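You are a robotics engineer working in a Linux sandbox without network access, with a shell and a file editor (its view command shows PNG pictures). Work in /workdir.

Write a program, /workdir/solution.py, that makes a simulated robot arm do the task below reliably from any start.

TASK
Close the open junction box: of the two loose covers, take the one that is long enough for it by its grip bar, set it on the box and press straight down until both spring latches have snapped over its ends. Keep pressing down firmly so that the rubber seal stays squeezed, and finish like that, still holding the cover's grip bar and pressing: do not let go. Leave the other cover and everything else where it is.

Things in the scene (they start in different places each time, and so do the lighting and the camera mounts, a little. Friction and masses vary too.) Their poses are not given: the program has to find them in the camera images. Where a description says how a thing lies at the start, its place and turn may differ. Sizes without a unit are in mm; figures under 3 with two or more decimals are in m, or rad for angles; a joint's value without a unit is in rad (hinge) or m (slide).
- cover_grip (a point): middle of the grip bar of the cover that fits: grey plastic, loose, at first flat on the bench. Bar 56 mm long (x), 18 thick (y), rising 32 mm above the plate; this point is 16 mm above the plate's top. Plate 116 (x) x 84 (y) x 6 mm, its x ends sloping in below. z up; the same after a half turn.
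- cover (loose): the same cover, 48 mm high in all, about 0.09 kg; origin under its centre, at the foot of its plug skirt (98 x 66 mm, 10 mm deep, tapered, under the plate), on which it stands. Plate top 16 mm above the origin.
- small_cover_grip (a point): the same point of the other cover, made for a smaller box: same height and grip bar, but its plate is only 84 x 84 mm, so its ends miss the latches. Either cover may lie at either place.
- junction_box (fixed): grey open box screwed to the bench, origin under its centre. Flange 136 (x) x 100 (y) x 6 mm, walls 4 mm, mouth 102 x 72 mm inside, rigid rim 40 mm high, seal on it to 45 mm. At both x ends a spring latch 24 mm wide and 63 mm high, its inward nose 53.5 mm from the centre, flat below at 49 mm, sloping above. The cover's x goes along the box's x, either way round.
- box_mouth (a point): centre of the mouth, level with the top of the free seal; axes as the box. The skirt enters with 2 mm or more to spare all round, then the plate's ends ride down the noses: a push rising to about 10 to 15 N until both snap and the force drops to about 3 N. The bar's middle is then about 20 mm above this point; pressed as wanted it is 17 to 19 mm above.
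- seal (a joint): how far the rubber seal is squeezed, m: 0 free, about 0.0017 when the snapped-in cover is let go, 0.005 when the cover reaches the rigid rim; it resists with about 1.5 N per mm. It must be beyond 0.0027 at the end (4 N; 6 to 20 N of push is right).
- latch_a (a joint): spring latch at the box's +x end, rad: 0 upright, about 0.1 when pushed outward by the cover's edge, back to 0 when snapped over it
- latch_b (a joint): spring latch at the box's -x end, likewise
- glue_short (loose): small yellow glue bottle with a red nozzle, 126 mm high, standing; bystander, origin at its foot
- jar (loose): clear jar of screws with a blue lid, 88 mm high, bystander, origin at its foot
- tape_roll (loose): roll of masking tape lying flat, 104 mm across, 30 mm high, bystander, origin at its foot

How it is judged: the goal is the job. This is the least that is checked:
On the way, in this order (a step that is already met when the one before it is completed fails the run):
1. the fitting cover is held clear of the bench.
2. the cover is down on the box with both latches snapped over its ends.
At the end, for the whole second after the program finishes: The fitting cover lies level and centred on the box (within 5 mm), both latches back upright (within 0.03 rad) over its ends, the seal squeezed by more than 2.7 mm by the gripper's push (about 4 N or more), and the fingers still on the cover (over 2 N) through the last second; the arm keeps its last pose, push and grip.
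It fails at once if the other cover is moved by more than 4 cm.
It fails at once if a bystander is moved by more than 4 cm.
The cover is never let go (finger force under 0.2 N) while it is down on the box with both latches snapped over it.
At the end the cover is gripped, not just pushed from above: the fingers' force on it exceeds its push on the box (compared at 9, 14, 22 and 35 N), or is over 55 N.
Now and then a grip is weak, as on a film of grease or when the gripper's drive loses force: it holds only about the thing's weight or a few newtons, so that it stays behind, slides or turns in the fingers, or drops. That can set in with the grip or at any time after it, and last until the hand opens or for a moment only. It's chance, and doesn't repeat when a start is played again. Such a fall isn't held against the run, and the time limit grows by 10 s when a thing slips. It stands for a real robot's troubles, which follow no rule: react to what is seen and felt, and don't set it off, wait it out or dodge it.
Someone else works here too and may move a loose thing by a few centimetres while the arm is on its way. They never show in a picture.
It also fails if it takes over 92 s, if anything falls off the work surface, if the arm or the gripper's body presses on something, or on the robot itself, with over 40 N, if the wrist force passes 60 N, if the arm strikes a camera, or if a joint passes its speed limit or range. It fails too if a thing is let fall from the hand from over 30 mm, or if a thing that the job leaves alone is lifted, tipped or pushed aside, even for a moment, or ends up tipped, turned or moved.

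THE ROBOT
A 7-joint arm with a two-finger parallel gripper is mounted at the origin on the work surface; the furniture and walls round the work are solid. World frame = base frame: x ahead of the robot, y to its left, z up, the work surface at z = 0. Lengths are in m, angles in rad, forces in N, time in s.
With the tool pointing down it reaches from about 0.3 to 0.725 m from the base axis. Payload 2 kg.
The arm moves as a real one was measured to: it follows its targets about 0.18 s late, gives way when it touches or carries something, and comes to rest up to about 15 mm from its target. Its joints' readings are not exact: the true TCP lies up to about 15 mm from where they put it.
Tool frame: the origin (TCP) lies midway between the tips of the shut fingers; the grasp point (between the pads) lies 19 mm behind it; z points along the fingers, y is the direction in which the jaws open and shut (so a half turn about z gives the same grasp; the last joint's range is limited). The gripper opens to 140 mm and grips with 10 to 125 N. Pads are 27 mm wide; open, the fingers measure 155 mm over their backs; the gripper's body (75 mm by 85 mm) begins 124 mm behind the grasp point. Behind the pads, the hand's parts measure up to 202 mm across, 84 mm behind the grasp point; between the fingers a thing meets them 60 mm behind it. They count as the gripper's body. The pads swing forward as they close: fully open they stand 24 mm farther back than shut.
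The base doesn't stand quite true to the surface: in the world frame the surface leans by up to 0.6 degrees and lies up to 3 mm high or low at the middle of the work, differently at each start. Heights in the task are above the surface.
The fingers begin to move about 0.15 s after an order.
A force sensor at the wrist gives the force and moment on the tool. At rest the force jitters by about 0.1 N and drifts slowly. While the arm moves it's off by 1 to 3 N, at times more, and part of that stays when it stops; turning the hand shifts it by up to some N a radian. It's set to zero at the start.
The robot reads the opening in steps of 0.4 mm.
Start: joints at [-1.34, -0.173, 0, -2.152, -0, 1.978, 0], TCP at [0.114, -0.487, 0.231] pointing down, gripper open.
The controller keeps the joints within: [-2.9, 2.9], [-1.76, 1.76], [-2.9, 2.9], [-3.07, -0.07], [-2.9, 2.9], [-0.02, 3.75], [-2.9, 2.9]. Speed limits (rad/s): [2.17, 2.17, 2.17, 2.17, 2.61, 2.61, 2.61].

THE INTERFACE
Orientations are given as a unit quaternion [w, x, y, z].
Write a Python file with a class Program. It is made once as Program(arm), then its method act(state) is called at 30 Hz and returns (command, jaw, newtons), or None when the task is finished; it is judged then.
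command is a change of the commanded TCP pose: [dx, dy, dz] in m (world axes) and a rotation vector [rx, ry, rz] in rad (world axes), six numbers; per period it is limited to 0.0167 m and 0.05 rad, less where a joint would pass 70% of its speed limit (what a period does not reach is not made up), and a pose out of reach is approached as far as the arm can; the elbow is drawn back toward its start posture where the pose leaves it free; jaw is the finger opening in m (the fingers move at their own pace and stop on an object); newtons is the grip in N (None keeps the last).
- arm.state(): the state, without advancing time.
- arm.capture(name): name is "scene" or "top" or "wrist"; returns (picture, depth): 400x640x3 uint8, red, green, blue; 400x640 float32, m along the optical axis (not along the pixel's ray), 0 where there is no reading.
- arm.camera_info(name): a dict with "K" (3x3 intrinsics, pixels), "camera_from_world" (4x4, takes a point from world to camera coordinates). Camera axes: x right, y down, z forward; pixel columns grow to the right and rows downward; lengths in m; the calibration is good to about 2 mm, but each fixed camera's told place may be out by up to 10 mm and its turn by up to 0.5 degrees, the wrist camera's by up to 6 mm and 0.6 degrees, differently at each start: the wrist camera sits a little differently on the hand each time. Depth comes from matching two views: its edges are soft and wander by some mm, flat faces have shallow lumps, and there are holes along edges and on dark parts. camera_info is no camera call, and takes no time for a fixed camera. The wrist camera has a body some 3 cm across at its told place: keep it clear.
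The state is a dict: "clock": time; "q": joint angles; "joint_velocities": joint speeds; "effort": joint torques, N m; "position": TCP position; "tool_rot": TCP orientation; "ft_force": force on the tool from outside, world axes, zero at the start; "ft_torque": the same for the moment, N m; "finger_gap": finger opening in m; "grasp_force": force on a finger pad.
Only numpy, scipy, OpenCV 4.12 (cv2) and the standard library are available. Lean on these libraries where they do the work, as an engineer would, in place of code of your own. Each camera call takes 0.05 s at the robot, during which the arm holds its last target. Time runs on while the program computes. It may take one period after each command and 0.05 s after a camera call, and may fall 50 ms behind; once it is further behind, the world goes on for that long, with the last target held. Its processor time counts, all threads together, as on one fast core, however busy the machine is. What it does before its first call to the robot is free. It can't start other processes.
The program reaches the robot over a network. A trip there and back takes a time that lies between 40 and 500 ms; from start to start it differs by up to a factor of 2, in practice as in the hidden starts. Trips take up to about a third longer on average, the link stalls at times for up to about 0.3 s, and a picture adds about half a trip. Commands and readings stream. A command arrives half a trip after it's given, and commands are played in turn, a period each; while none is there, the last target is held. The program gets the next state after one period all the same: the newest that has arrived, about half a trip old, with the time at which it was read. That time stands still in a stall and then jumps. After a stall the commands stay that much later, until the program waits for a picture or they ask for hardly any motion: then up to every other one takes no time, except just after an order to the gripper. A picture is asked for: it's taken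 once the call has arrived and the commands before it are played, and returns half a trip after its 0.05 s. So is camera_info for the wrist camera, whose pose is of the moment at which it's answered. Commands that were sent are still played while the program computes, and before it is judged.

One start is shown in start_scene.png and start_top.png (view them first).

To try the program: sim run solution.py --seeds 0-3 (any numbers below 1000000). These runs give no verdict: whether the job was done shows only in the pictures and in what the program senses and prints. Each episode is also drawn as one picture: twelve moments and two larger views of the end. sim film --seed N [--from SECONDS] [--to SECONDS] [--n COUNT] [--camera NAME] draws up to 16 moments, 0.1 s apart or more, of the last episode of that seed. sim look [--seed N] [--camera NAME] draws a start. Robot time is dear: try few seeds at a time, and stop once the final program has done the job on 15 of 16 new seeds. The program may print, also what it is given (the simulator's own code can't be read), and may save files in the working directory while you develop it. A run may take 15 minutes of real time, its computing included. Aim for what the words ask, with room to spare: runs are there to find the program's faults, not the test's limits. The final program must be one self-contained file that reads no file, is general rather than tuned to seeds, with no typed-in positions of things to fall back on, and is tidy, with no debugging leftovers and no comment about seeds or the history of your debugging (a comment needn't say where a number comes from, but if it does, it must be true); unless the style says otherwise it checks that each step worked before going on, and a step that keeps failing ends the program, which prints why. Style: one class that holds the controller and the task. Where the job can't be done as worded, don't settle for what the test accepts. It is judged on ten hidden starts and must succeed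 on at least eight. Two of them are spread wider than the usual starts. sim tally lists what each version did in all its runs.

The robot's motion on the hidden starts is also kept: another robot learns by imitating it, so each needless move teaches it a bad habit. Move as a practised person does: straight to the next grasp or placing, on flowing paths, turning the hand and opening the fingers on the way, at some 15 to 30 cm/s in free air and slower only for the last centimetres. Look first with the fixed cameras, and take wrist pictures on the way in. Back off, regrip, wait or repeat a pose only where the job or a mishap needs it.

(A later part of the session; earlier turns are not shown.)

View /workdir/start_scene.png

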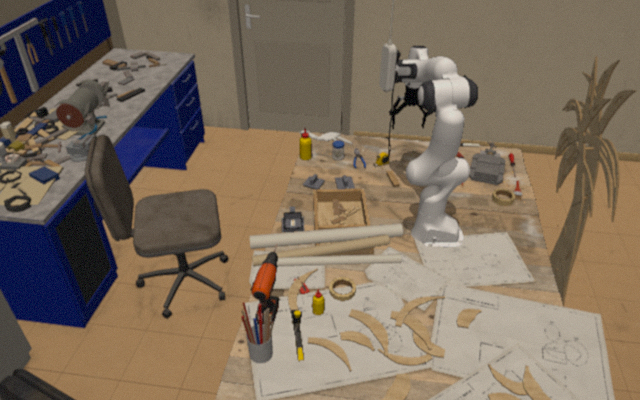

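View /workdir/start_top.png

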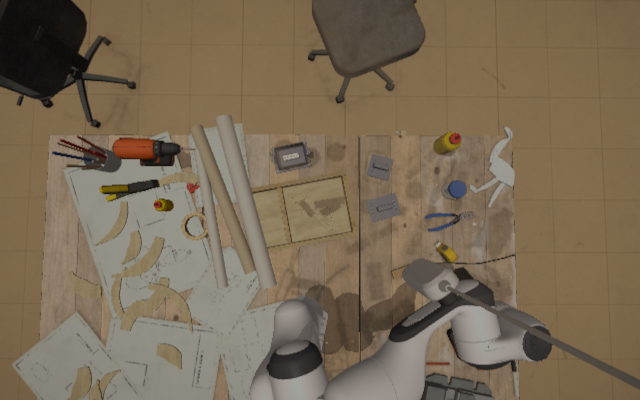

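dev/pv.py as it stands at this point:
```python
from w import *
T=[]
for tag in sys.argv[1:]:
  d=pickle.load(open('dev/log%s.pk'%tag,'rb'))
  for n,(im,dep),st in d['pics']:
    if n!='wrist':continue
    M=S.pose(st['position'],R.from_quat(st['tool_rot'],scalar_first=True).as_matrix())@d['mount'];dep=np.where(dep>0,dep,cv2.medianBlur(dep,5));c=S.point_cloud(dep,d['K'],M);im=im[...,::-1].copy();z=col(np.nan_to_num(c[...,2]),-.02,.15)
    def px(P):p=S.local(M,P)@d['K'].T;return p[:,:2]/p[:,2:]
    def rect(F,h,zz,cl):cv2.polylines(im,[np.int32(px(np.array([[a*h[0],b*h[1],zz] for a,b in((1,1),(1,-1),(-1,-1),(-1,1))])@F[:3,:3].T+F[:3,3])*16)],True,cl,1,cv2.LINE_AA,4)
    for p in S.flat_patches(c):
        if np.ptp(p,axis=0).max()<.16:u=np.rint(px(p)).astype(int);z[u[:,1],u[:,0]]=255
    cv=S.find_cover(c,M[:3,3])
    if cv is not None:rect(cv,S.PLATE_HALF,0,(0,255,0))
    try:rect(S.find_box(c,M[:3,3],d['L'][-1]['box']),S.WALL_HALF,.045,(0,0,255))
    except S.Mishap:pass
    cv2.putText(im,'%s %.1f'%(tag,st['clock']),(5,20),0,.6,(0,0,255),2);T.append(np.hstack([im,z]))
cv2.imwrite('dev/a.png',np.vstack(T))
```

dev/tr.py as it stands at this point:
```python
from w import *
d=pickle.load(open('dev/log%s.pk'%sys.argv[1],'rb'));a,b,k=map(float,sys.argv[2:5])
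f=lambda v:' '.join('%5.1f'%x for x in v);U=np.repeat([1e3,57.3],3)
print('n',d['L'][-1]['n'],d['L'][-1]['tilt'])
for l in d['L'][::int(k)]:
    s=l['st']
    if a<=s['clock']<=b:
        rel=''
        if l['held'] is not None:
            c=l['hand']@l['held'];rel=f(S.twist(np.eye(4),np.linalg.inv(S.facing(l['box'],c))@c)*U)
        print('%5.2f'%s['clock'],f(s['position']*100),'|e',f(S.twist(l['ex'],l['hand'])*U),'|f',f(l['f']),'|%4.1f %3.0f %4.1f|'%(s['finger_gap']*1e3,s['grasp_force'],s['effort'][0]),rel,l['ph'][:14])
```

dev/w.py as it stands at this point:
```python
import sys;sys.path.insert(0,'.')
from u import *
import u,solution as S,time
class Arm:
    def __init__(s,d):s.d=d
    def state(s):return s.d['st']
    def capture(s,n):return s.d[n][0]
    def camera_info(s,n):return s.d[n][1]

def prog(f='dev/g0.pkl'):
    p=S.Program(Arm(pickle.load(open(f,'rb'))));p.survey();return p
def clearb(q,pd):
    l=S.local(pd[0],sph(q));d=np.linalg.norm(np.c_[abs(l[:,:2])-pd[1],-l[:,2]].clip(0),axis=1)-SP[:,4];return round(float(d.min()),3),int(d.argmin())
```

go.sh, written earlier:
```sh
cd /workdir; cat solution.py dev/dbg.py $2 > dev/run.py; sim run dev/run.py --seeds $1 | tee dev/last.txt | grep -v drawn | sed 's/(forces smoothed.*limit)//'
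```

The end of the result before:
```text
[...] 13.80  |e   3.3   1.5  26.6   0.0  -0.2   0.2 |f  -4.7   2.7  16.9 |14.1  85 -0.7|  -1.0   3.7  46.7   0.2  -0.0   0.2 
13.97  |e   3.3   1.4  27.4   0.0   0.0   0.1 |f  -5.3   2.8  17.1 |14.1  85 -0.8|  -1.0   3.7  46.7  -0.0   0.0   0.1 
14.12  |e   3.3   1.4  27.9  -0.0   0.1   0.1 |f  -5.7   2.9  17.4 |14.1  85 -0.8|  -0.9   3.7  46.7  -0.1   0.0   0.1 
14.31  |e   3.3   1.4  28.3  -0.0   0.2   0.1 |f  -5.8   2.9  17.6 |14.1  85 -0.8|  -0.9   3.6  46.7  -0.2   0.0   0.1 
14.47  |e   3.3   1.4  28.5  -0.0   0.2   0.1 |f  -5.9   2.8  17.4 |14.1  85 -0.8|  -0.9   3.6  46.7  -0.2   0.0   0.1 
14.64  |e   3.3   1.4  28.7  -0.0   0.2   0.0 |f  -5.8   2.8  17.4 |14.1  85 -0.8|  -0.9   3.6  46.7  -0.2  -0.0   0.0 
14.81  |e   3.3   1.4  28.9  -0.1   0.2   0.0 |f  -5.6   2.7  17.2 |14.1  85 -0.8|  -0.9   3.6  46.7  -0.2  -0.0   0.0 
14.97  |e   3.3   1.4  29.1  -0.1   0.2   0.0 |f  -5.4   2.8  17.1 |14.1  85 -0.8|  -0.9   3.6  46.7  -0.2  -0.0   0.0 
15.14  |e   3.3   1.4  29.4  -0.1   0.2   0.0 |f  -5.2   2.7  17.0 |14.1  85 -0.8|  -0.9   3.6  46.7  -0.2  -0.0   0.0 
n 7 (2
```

```bash
cd /workdir; python3 dev/pv.py 22287 68549 01181; python3 -c "
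import cv2,numpy as np
a=cv2.imread('dev/a.png');z=lambda i:cv2.resize(a[i*400+90:i*400+290,170:490],(640,400),interpolation=2)
cv2.imwrite('dev/a.png',np.vstack([np.hstack([z(2),z(5)]),a[2000:]]))"; python3 dev/tr.py 01181 4 9 4
```

View /workdir/dev/a.png

```text
n 7 (24, 0)
 4.05  43.0 -20.4  15.6 |e -15.9   2.2   0.2  -0.8   1.7   4.1 |f   1.2   0.4  -0.5 |74.8   0 -1.0|  follow
 4.18  44.8 -22.0  15.0 |e -14.9   4.1   1.2  -0.8   1.4   5.5 |f  -0.6  -0.3   0.0 |74.8   0 -1.0|  follow
 4.31  46.3 -23.5  14.7 |e -15.4   7.5   5.1  -0.4   1.1   7.0 |f   0.4   0.7  -0.3 |74.8   0  0.4|  follow
 4.45  47.9 -25.4  14.4 |e -11.7   7.7  10.9   0.1   0.3   5.9 |f  -0.8   0.6  -0.2 |74.8   0  0.6|  follow
 4.58  49.1 -27.5  13.7 |e  -8.8   7.1  13.0   1.0  -0.3   4.7 |f  -0.3   0.5   1.2 |74.8   0  0.8|  follow
 4.72  49.7 -29.4  12.4 |e  -6.2   6.5   8.6   1.6  -0.4   3.4 |f   0.7  -1.1   1.6 |74.8   0  1.1|  follow
 4.85  49.8 -30.9  10.8 |e  -3.9   6.6   1.0   1.9  -0.4   2.3 |f   1.0  -0.1  -0.2 |74.8   0  0.9|  follow
 4.97  49.4 -31.8   9.6 |e  -5.8   7.3  -5.0   1.9   0.1   1.8 |f   0.6  -1.2  -0.9 |74.8   0  1.3|  look
```

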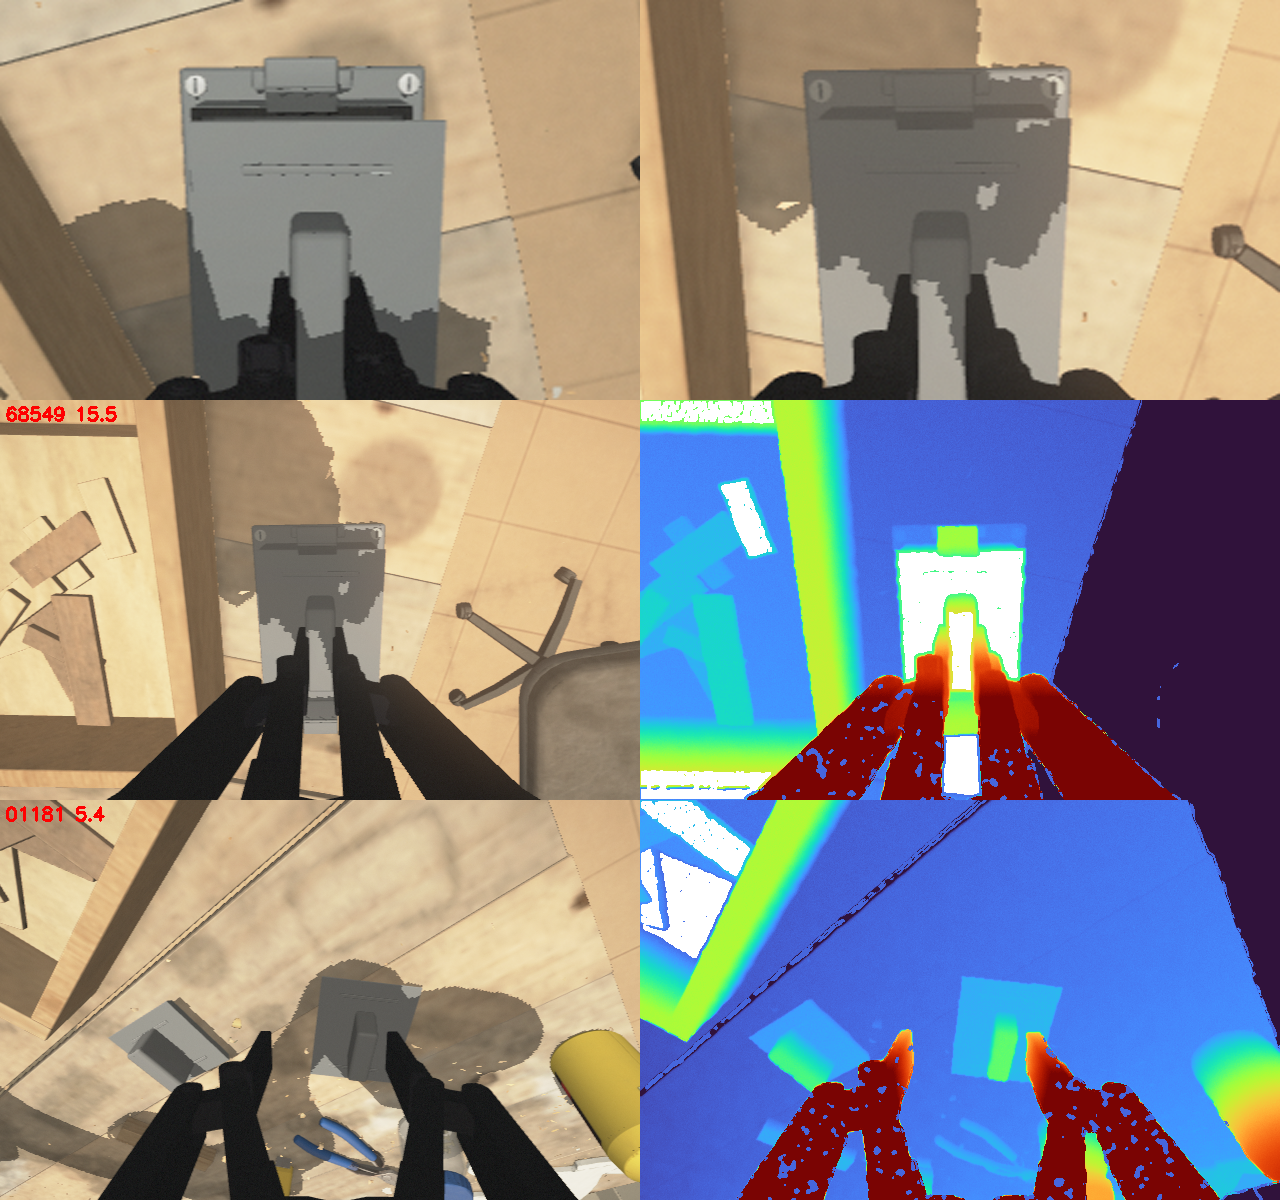

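```bash
cd /workdir; cat > dev/ov.py <<'E'
from w import *
T=[]
for tag in sys.argv[1:]:
  d=pickle.load(open('dev/log%s.pk'%tag,'rb'));B=d['L'][-1]['box'];row=[]
  for k,(n,(im,dep),st) in enumerate(d['pics'][-2:]):
    Hd=S.pose(st['position'],R.from_quat(st['tool_rot'],scalar_first=True).as_matrix());M=Hd@d['mount'];dep=np.where(dep>0,dep,cv2.medianBlur(dep,5));c=S.point_cloud(dep,d['K'],M)
    y0=(0,90)[k];im=cv2.resize(im[y0:y0+250,220:420,::-1],None,fx=4,fy=4,interpolation=2)
    def px(P):p=S.local(M,P)@d['K'].T;return (p[:,:2]/p[:,2:]-[220,y0])*4+1.5
    def rect(F,h,zz,cl):cv2.polylines(im,[np.int32(px(np.array([[a*h[0],b*h[1],zz] for a,b in((1,1),(1,-1),(-1,-1),(-1,1))])@F[:3,:3].T+F[:3,3])*16)],True,cl,1,cv2.LINE_AA,4)
    rect(B,(.068,.05),.006,(255,0,0));rect(B,(.055,.04),.045,(0,0,255));rect(B,(.051,.036),.045,(0,0,255));rect(B,(.0535,.012),.05,(0,255,255));rect(Hd@d['L'][-1]['held'],S.PLATE_HALF,0,(0,255,0));row.append(im)
    b=S.find_bench(c);print(S.local(b,B[:3,3]),b[:3,2],st['joint_velocities'])
  T.append(np.hstack(row));print(B[:3,3])
cv2.imwrite('dev/a.png',np.vstack(T))
E
python3 dev/ov.py 22287 68549
```

View /workdir/dev/a.png

```text
[ 0.1902  0.0097 -0.    ] [0.0043 0.0214 0.9998] [ 0.0238  0.0001 -0.0222 -0.0003  0.0055  0.001   0.0004]
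[ 0.0155 -0.0751  0.0042] [-0.0034  0.0182  0.9998] [ 0.005  -0.0154 -0.0047 -0.025   0.0012  0.0244 -0.0027]
[0.5981 0.0189 0.0099]
[ 0.0853  0.1168 -0.    ] [0.003  0.0306 0.9995] [ 0.0226 -0.0005 -0.0194 -0.0007  0.0063  0.0016 -0.0001]
[ 0.0041 -0.0686 -0.002 ] [0.0009 0.0264 0.9997] [ 0.0041 -0.0001 -0.0035  0.0002  0.0012  0.0004 -0.0002]
[ 0.5927 -0.0378  0.0005]
```

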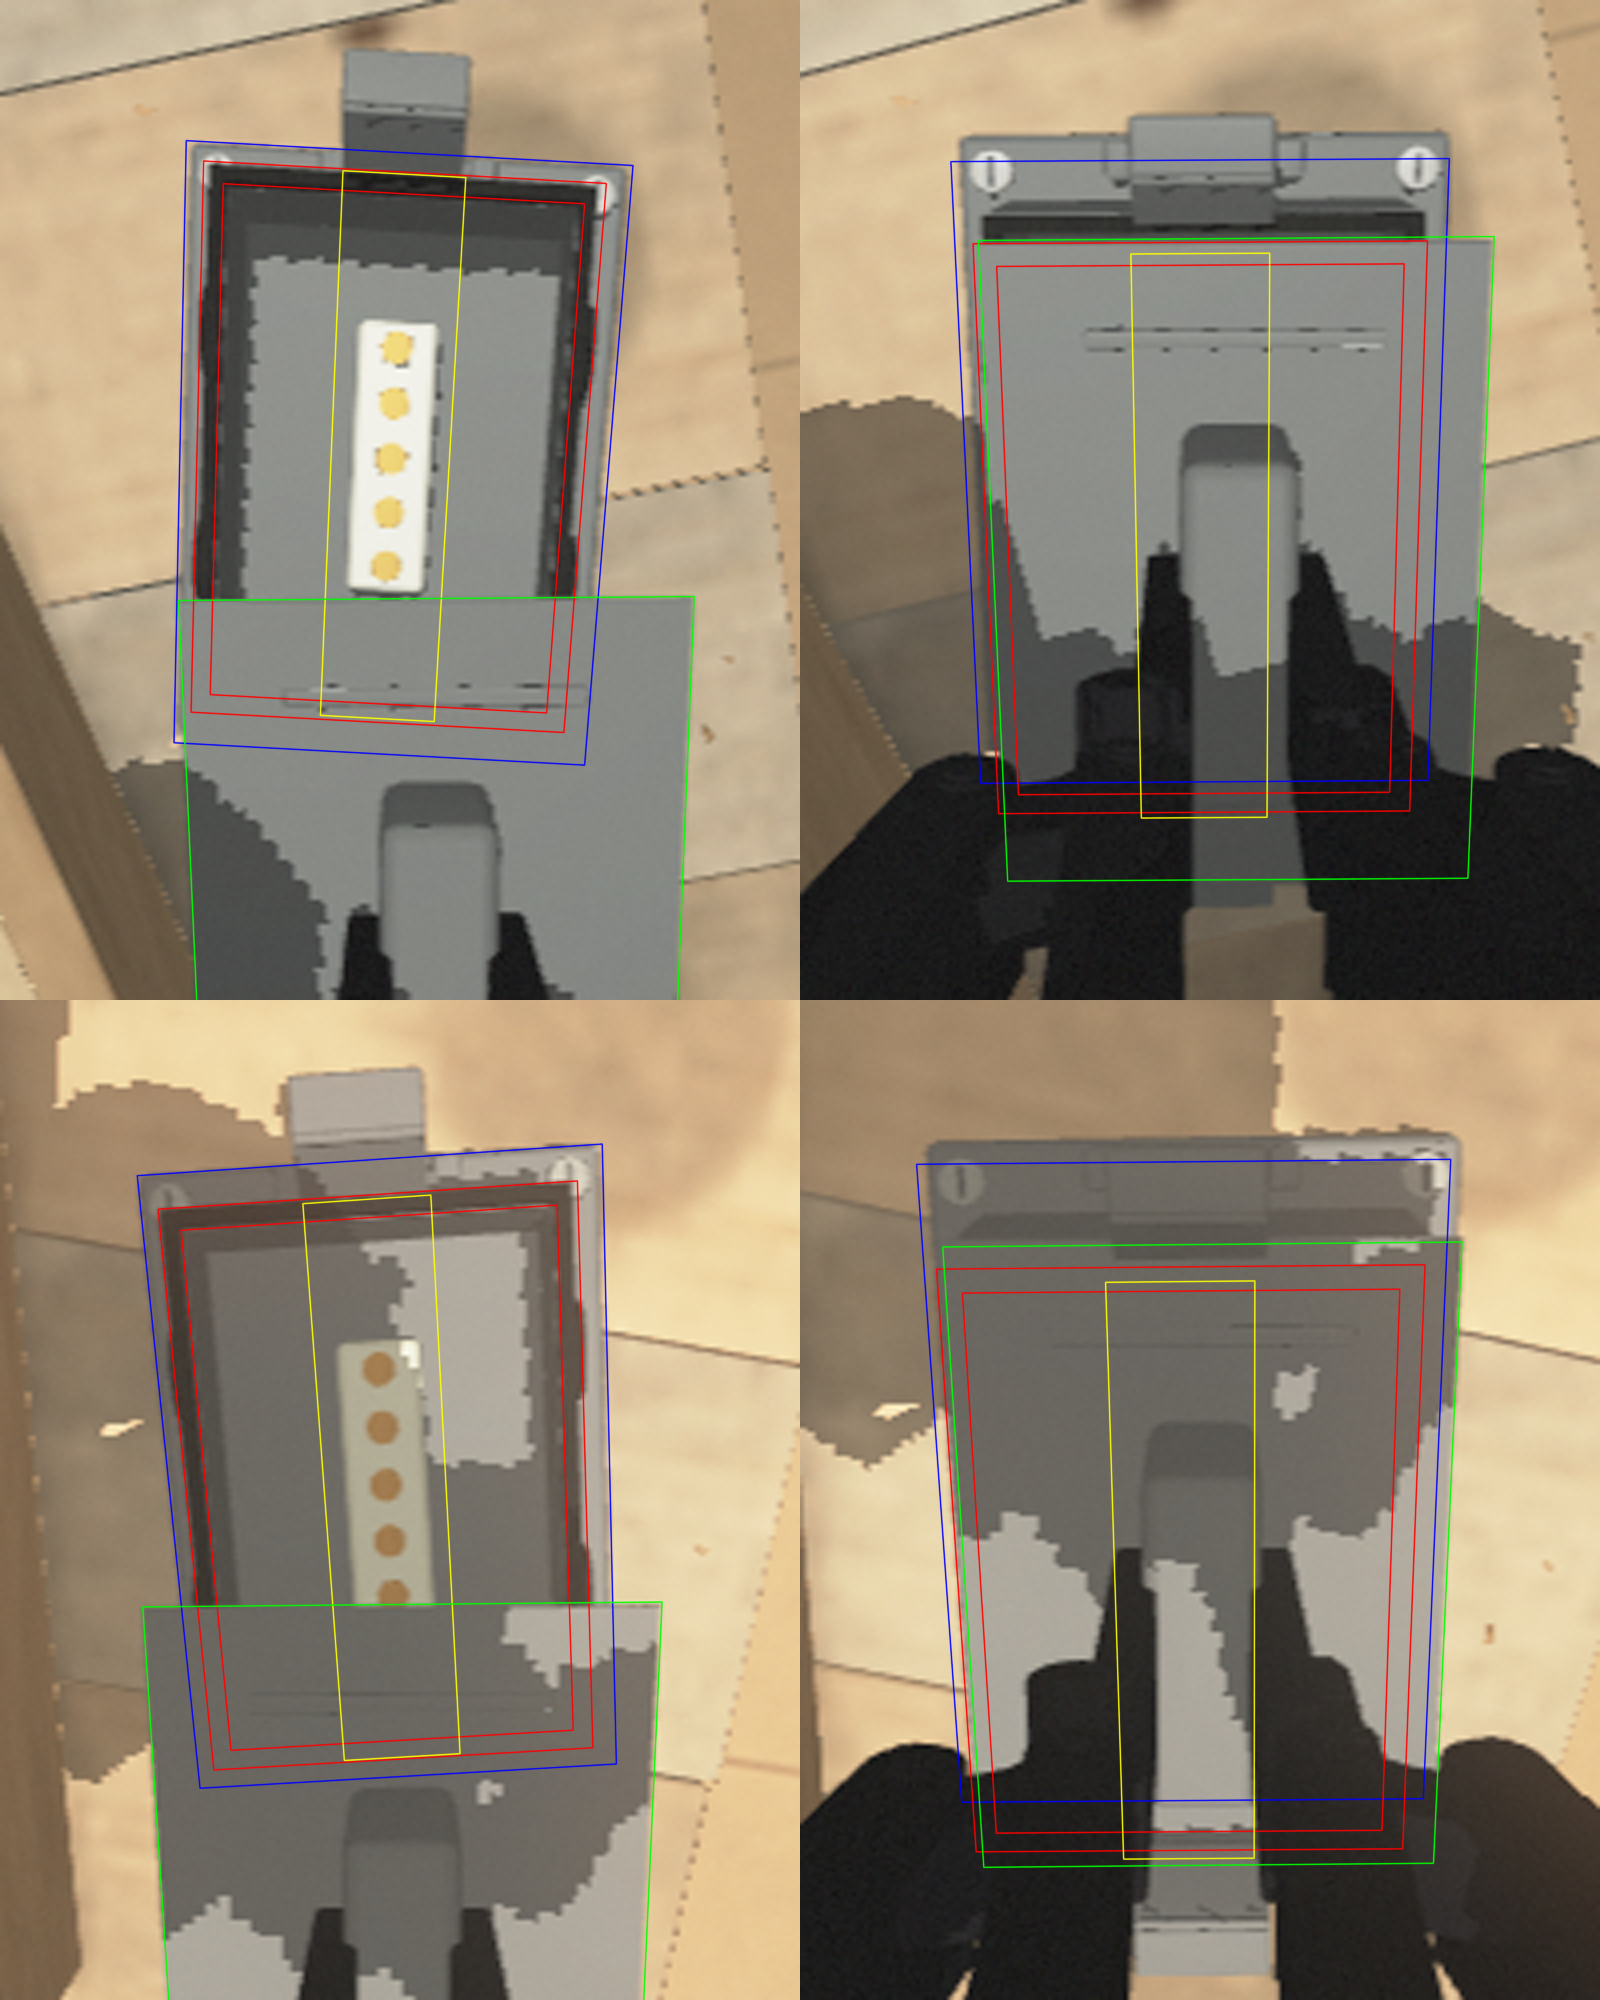

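```bash
cd /workdir; cat > dev/cal.py <<'E'
class Program(Program):
    def run(s):
        s.survey();s.tag+='c';s.jaw=.14
        yield from s.follow(s.plan_grasp(s.way_round))
        r=turn([0,0,-np.pi/2])@turn([np.pi,0,0]);b=s.box[:3,3]*[1,1,0]
        yield from s.move(shifted(s.target,.04*UP))
        for p in([0,-.1,.14],[0,-.05,.14],[0,0,.14],[0,.05,.14],[0,0,.14],[0,-.05,.14],[0,0,.14],[0,0,.09],[0,0,.2],[0,0,.14],[-.06,0,.14],[0,0,.14]):
            yield from s.move(pose(b+p,r));yield from s.look(.7)
E
sh dev/go.sh 0-1 dev/cal.py
cat > dev/v.py <<'E'
from w import *
from scipy.optimize import least_squares
N=[]
for f in sorted(glob.glob('dev/g*.pkl')):
    (im,dep),ci=pickle.load(open(f,'rb'))['wrist'];N.append(S.find_bench(S.point_cloud(dep,ci['K'],np.linalg.inv(ci['camera_from_world'])))[:3,2:].T.ravel())
print(np.mean(N,0),np.std(N,0))
for tag in('22287c','68549c'):
    d=pickle.load(open('dev/log%s.pk'%tag,'rb'));K=d['K'];sift=cv2.SIFT_create(contrastThreshold=.015);Fs=[]
    for n,(im,dep),st in d['pics'][1:]:
        Hd=S.pose(st['position'],R.from_quat(st['tool_rot'],scalar_first=True).as_matrix());M=Hd@d['mount'];dep=np.where(dep>0,dep,cv2.medianBlur(dep,5));c=S.point_cloud(dep,K,M);c2=c.copy();c2[c[...,0]<.52]=np.nan
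        B=S.find_box(c2,M[:3,3],d['L'][-1]['box']);print(st['position'],(B@[0,0,.04,1])[:3]*1e3,B[:2,2]*1e3)
        k,de=sift.detectAndCompute(im,np.uint8((abs(c[...,2])<.1)&(cv2.dilate(dep,np.ones((9,9)))-cv2.erode(dep,np.ones((9,9)))<.008)));u=np.array([a.pt for a in k]);Fs.append((np.c_[u,cv2.blur(dep,(3,3))[np.rint(u[:,1]).astype(int),np.rint(u[:,0]).astype(int)]],de,M))
    def P(u,M,k=(0,0)):
        x=(u[:,:2]-K[:2,2])/K[0,0];x=x*(1+k[1]+k[0]*(x*x).sum(1)[:,None]);return (np.c_[x,np.ones(len(x))]*u[:,2:])@M[:3,:3].T+M[:3,3]
    pr=[]
    for i in range(12):
      for j in range(i):
        m=cv2.BFMatcher(crossCheck=True).match(Fs[i][1],Fs[j][1]);a=Fs[i][0][[x.queryIdx for x in m]];b=Fs[j][0][[x.trainIdx for x in m]];g=np.linalg.norm(P(a,Fs[i][2])-P(b,Fs[j][2]),axis=1)<.012;pr.append((i,j,a[g],b[g]))
    def res(x):
        Ms=[Fs[0][2]]+[S.twisted(Fs[i+1][2],t) for i,t in enumerate(x[2:].reshape(-1,6))];return np.concatenate([(P(a,Ms[i],x)-P(b,Ms[j],x)).ravel() for i,j,a,b in pr])
    f=least_squares(res,np.zeros(68),loss='cauchy',f_scale=.0005);print('k1,f',f.x[:2],len(f.fun),np.median(abs(f.fun)));print((f.x[2:].reshape(-1,6)*1e3).round(1))
E
python3 dev/v.py
```

```text
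seed 0: ran (27.64 s, 0.45 s of it while the program computed)
  peaks : {'wrist_N': 1.63, 'joint_speed': 0.51}
  printed:
    TAG 22287
seed 1: ran (27.61 s, 0.43 s of it while the program computed)
  peaks : {'wrist_N': 1.51, 'joint_speed': 0.52}
  printed:
    TAG 68549
2 run
[ 0.0259  0.0143  0.9995  0.1132 -0.4768  0.0016] [0.0079 0.0044 0.0002 0.0044 0.0055 0.0045]
[ 0.603  -0.0624  0.1396] [599.2064  21.2194  43.3458] [ 1.3574 24.9207]
[ 0.6039 -0.013   0.1399] [600.3891  21.7584  44.7879] [-1.1214 23.7963]
[0.6033 0.0366 0.1397] [601.5765  22.4614  46.132 ] [-2.5921 22.5822]
[0.6037 0.0858 0.1397] [602.7372  23.0085  47.4919] [-4.4451 21.544 ]
[0.6074 0.0347 0.1401] [601.3688  22.8666  46.1076] [-3.1894 22.4357]
[ 0.6043 -0.0184  0.14  ] [599.9738  21.3044  44.6747] [ 0.2002 23.5301]
[0.6027 0.0477 0.14  ] [601.6568  21.8712  46.4638] [-3.0903 22.2599]
[0.6004 0.038  0.0882] [601.5051  24.4707  46.2888] [-2.4921 20.6633]
[0.6063 0.0363 0.2013] [601.5504  18.9314  46.2156] [-2.377  24.1985]
[0.6016 0.0357 0.1382] [601.4842  22.2061  46.2116] [-2.4353 22.3179]
[0.5443 0.032  0.1417] [601.1566  23.1883  45.9925] [-2.712  21.2797]
[0.6049 0.0361 0.1385] [601.4453  22.2121  46.2107] [-2.8284 22.3463]
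k1,f [-0.0014 -0.6859] 11532 0.00017046275534531377
[[ -0.  -31.2   6.4  -3.5   2.9  -0.1]
 [  1.  -63.7  12.9  -3.4   6.   -0.7]
 [ -0.6 -95.1  19.1  -6.4   4.2  -0.4]
 [ -3.3 -63.1  12.6  -2.3   1.9  -2.5]
 [ -1.6 -28.3   5.9  -1.8  -0.9  -0.1]
 [  0.2 -75.3  15.4   8.1   2.8  -0.2]
 [  8.3 -72.3  14.2  -8.2  22.4  -6. ]
 [ -2.7 -51.9  10.7  -4.    2.2   2.9]
 [  4.5 -61.9  12.4  -6.8  12.    0.2]
 [ 40.5 -57.8  11.3 -11.2   2.9  -2.1]
 [ -0.  -62.9  12.6  -5.1   5.7  -1.2]]
[ 0.5905 -0.1106  0.1399] [591.693  -36.0118  39.9278] [ 5.3135 31.5826]
[ 0.5914 -0.061   0.1399] [592.9963 -35.1801  41.329 ] [ 3.0116 30.6581]
[ 0.5918 -0.0112  0.1399] [594.2286 -34.2995  42.7581] [ 2.0538 29.93  ]
[0.591  0.0386 0.1399] [595.8543 -33.9796  44.1997] [-1.7278 29.2464]
[ 0.5919 -0.0143  0.1396] [594.0373 -34.0027  42.7144] [ 1.5371 29.5855]
[ 0.5885 -0.0648  0.1395] [592.6454 -35.3631  41.3272] [ 3.993  30.7152]
[ 0.5921 -0.0001  0.1396] [594.4536 -34.7981  43.0245] [ 0.655  29.7125]
[ 0.5922 -0.01    0.0887] [594.2554 -32.4538  42.7429] [ 1.3763 28.0759]
[ 0.5953 -0.0123  0.2018] [594.4203 -37.6208  43.0357] [ 1.3106 31.956 ]
[ 0.5896 -0.0122  0.1384] [594.1954 -34.5926  42.821 ] [ 2.4443 29.8328]
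[ 0.5319 -0.0119  0.1418] [593.653  -33.7015  42.9347] [ 2.448  28.6081]
[ 0.5929 -0.0126  0.1384] [594.2022 -34.5437  42.7943] [ 1.9349 29.6667]
k1,f [ 0.0002 -1.0437] 12351 8.221713721244528e-05
[[  -0.8  -48.3   10.4   -3.2    1.4    1.6]
 [  -1.6  -97.3   21.    -4.5    2.3    9.6]
 [  -1.3 -147.1   31.8   -3.4    2.9   17.5]
 [  -2.2  -93.3   20.1   -8.6    1.7   11. ]
 [   2.2  -43.5    9.3   -7.5    1.2   -2. ]
 [  -0.5 -104.4   22.2  -19.     4.    -1.1]
 [  -3.5 -112.2   24.5   -0.5    0.    22.9]
 [  -3.5  -83.2   17.7    2.2    5.4   -2.3]
 [  -1.6  -98.6   21.6    2.2   -1.3   26.9]
 [  62.4  -98.2   20.7    2.1    4.3   -3.2]
 [  -2.9  -96.6   20.9   -3.8    1.6    8.8]]
```

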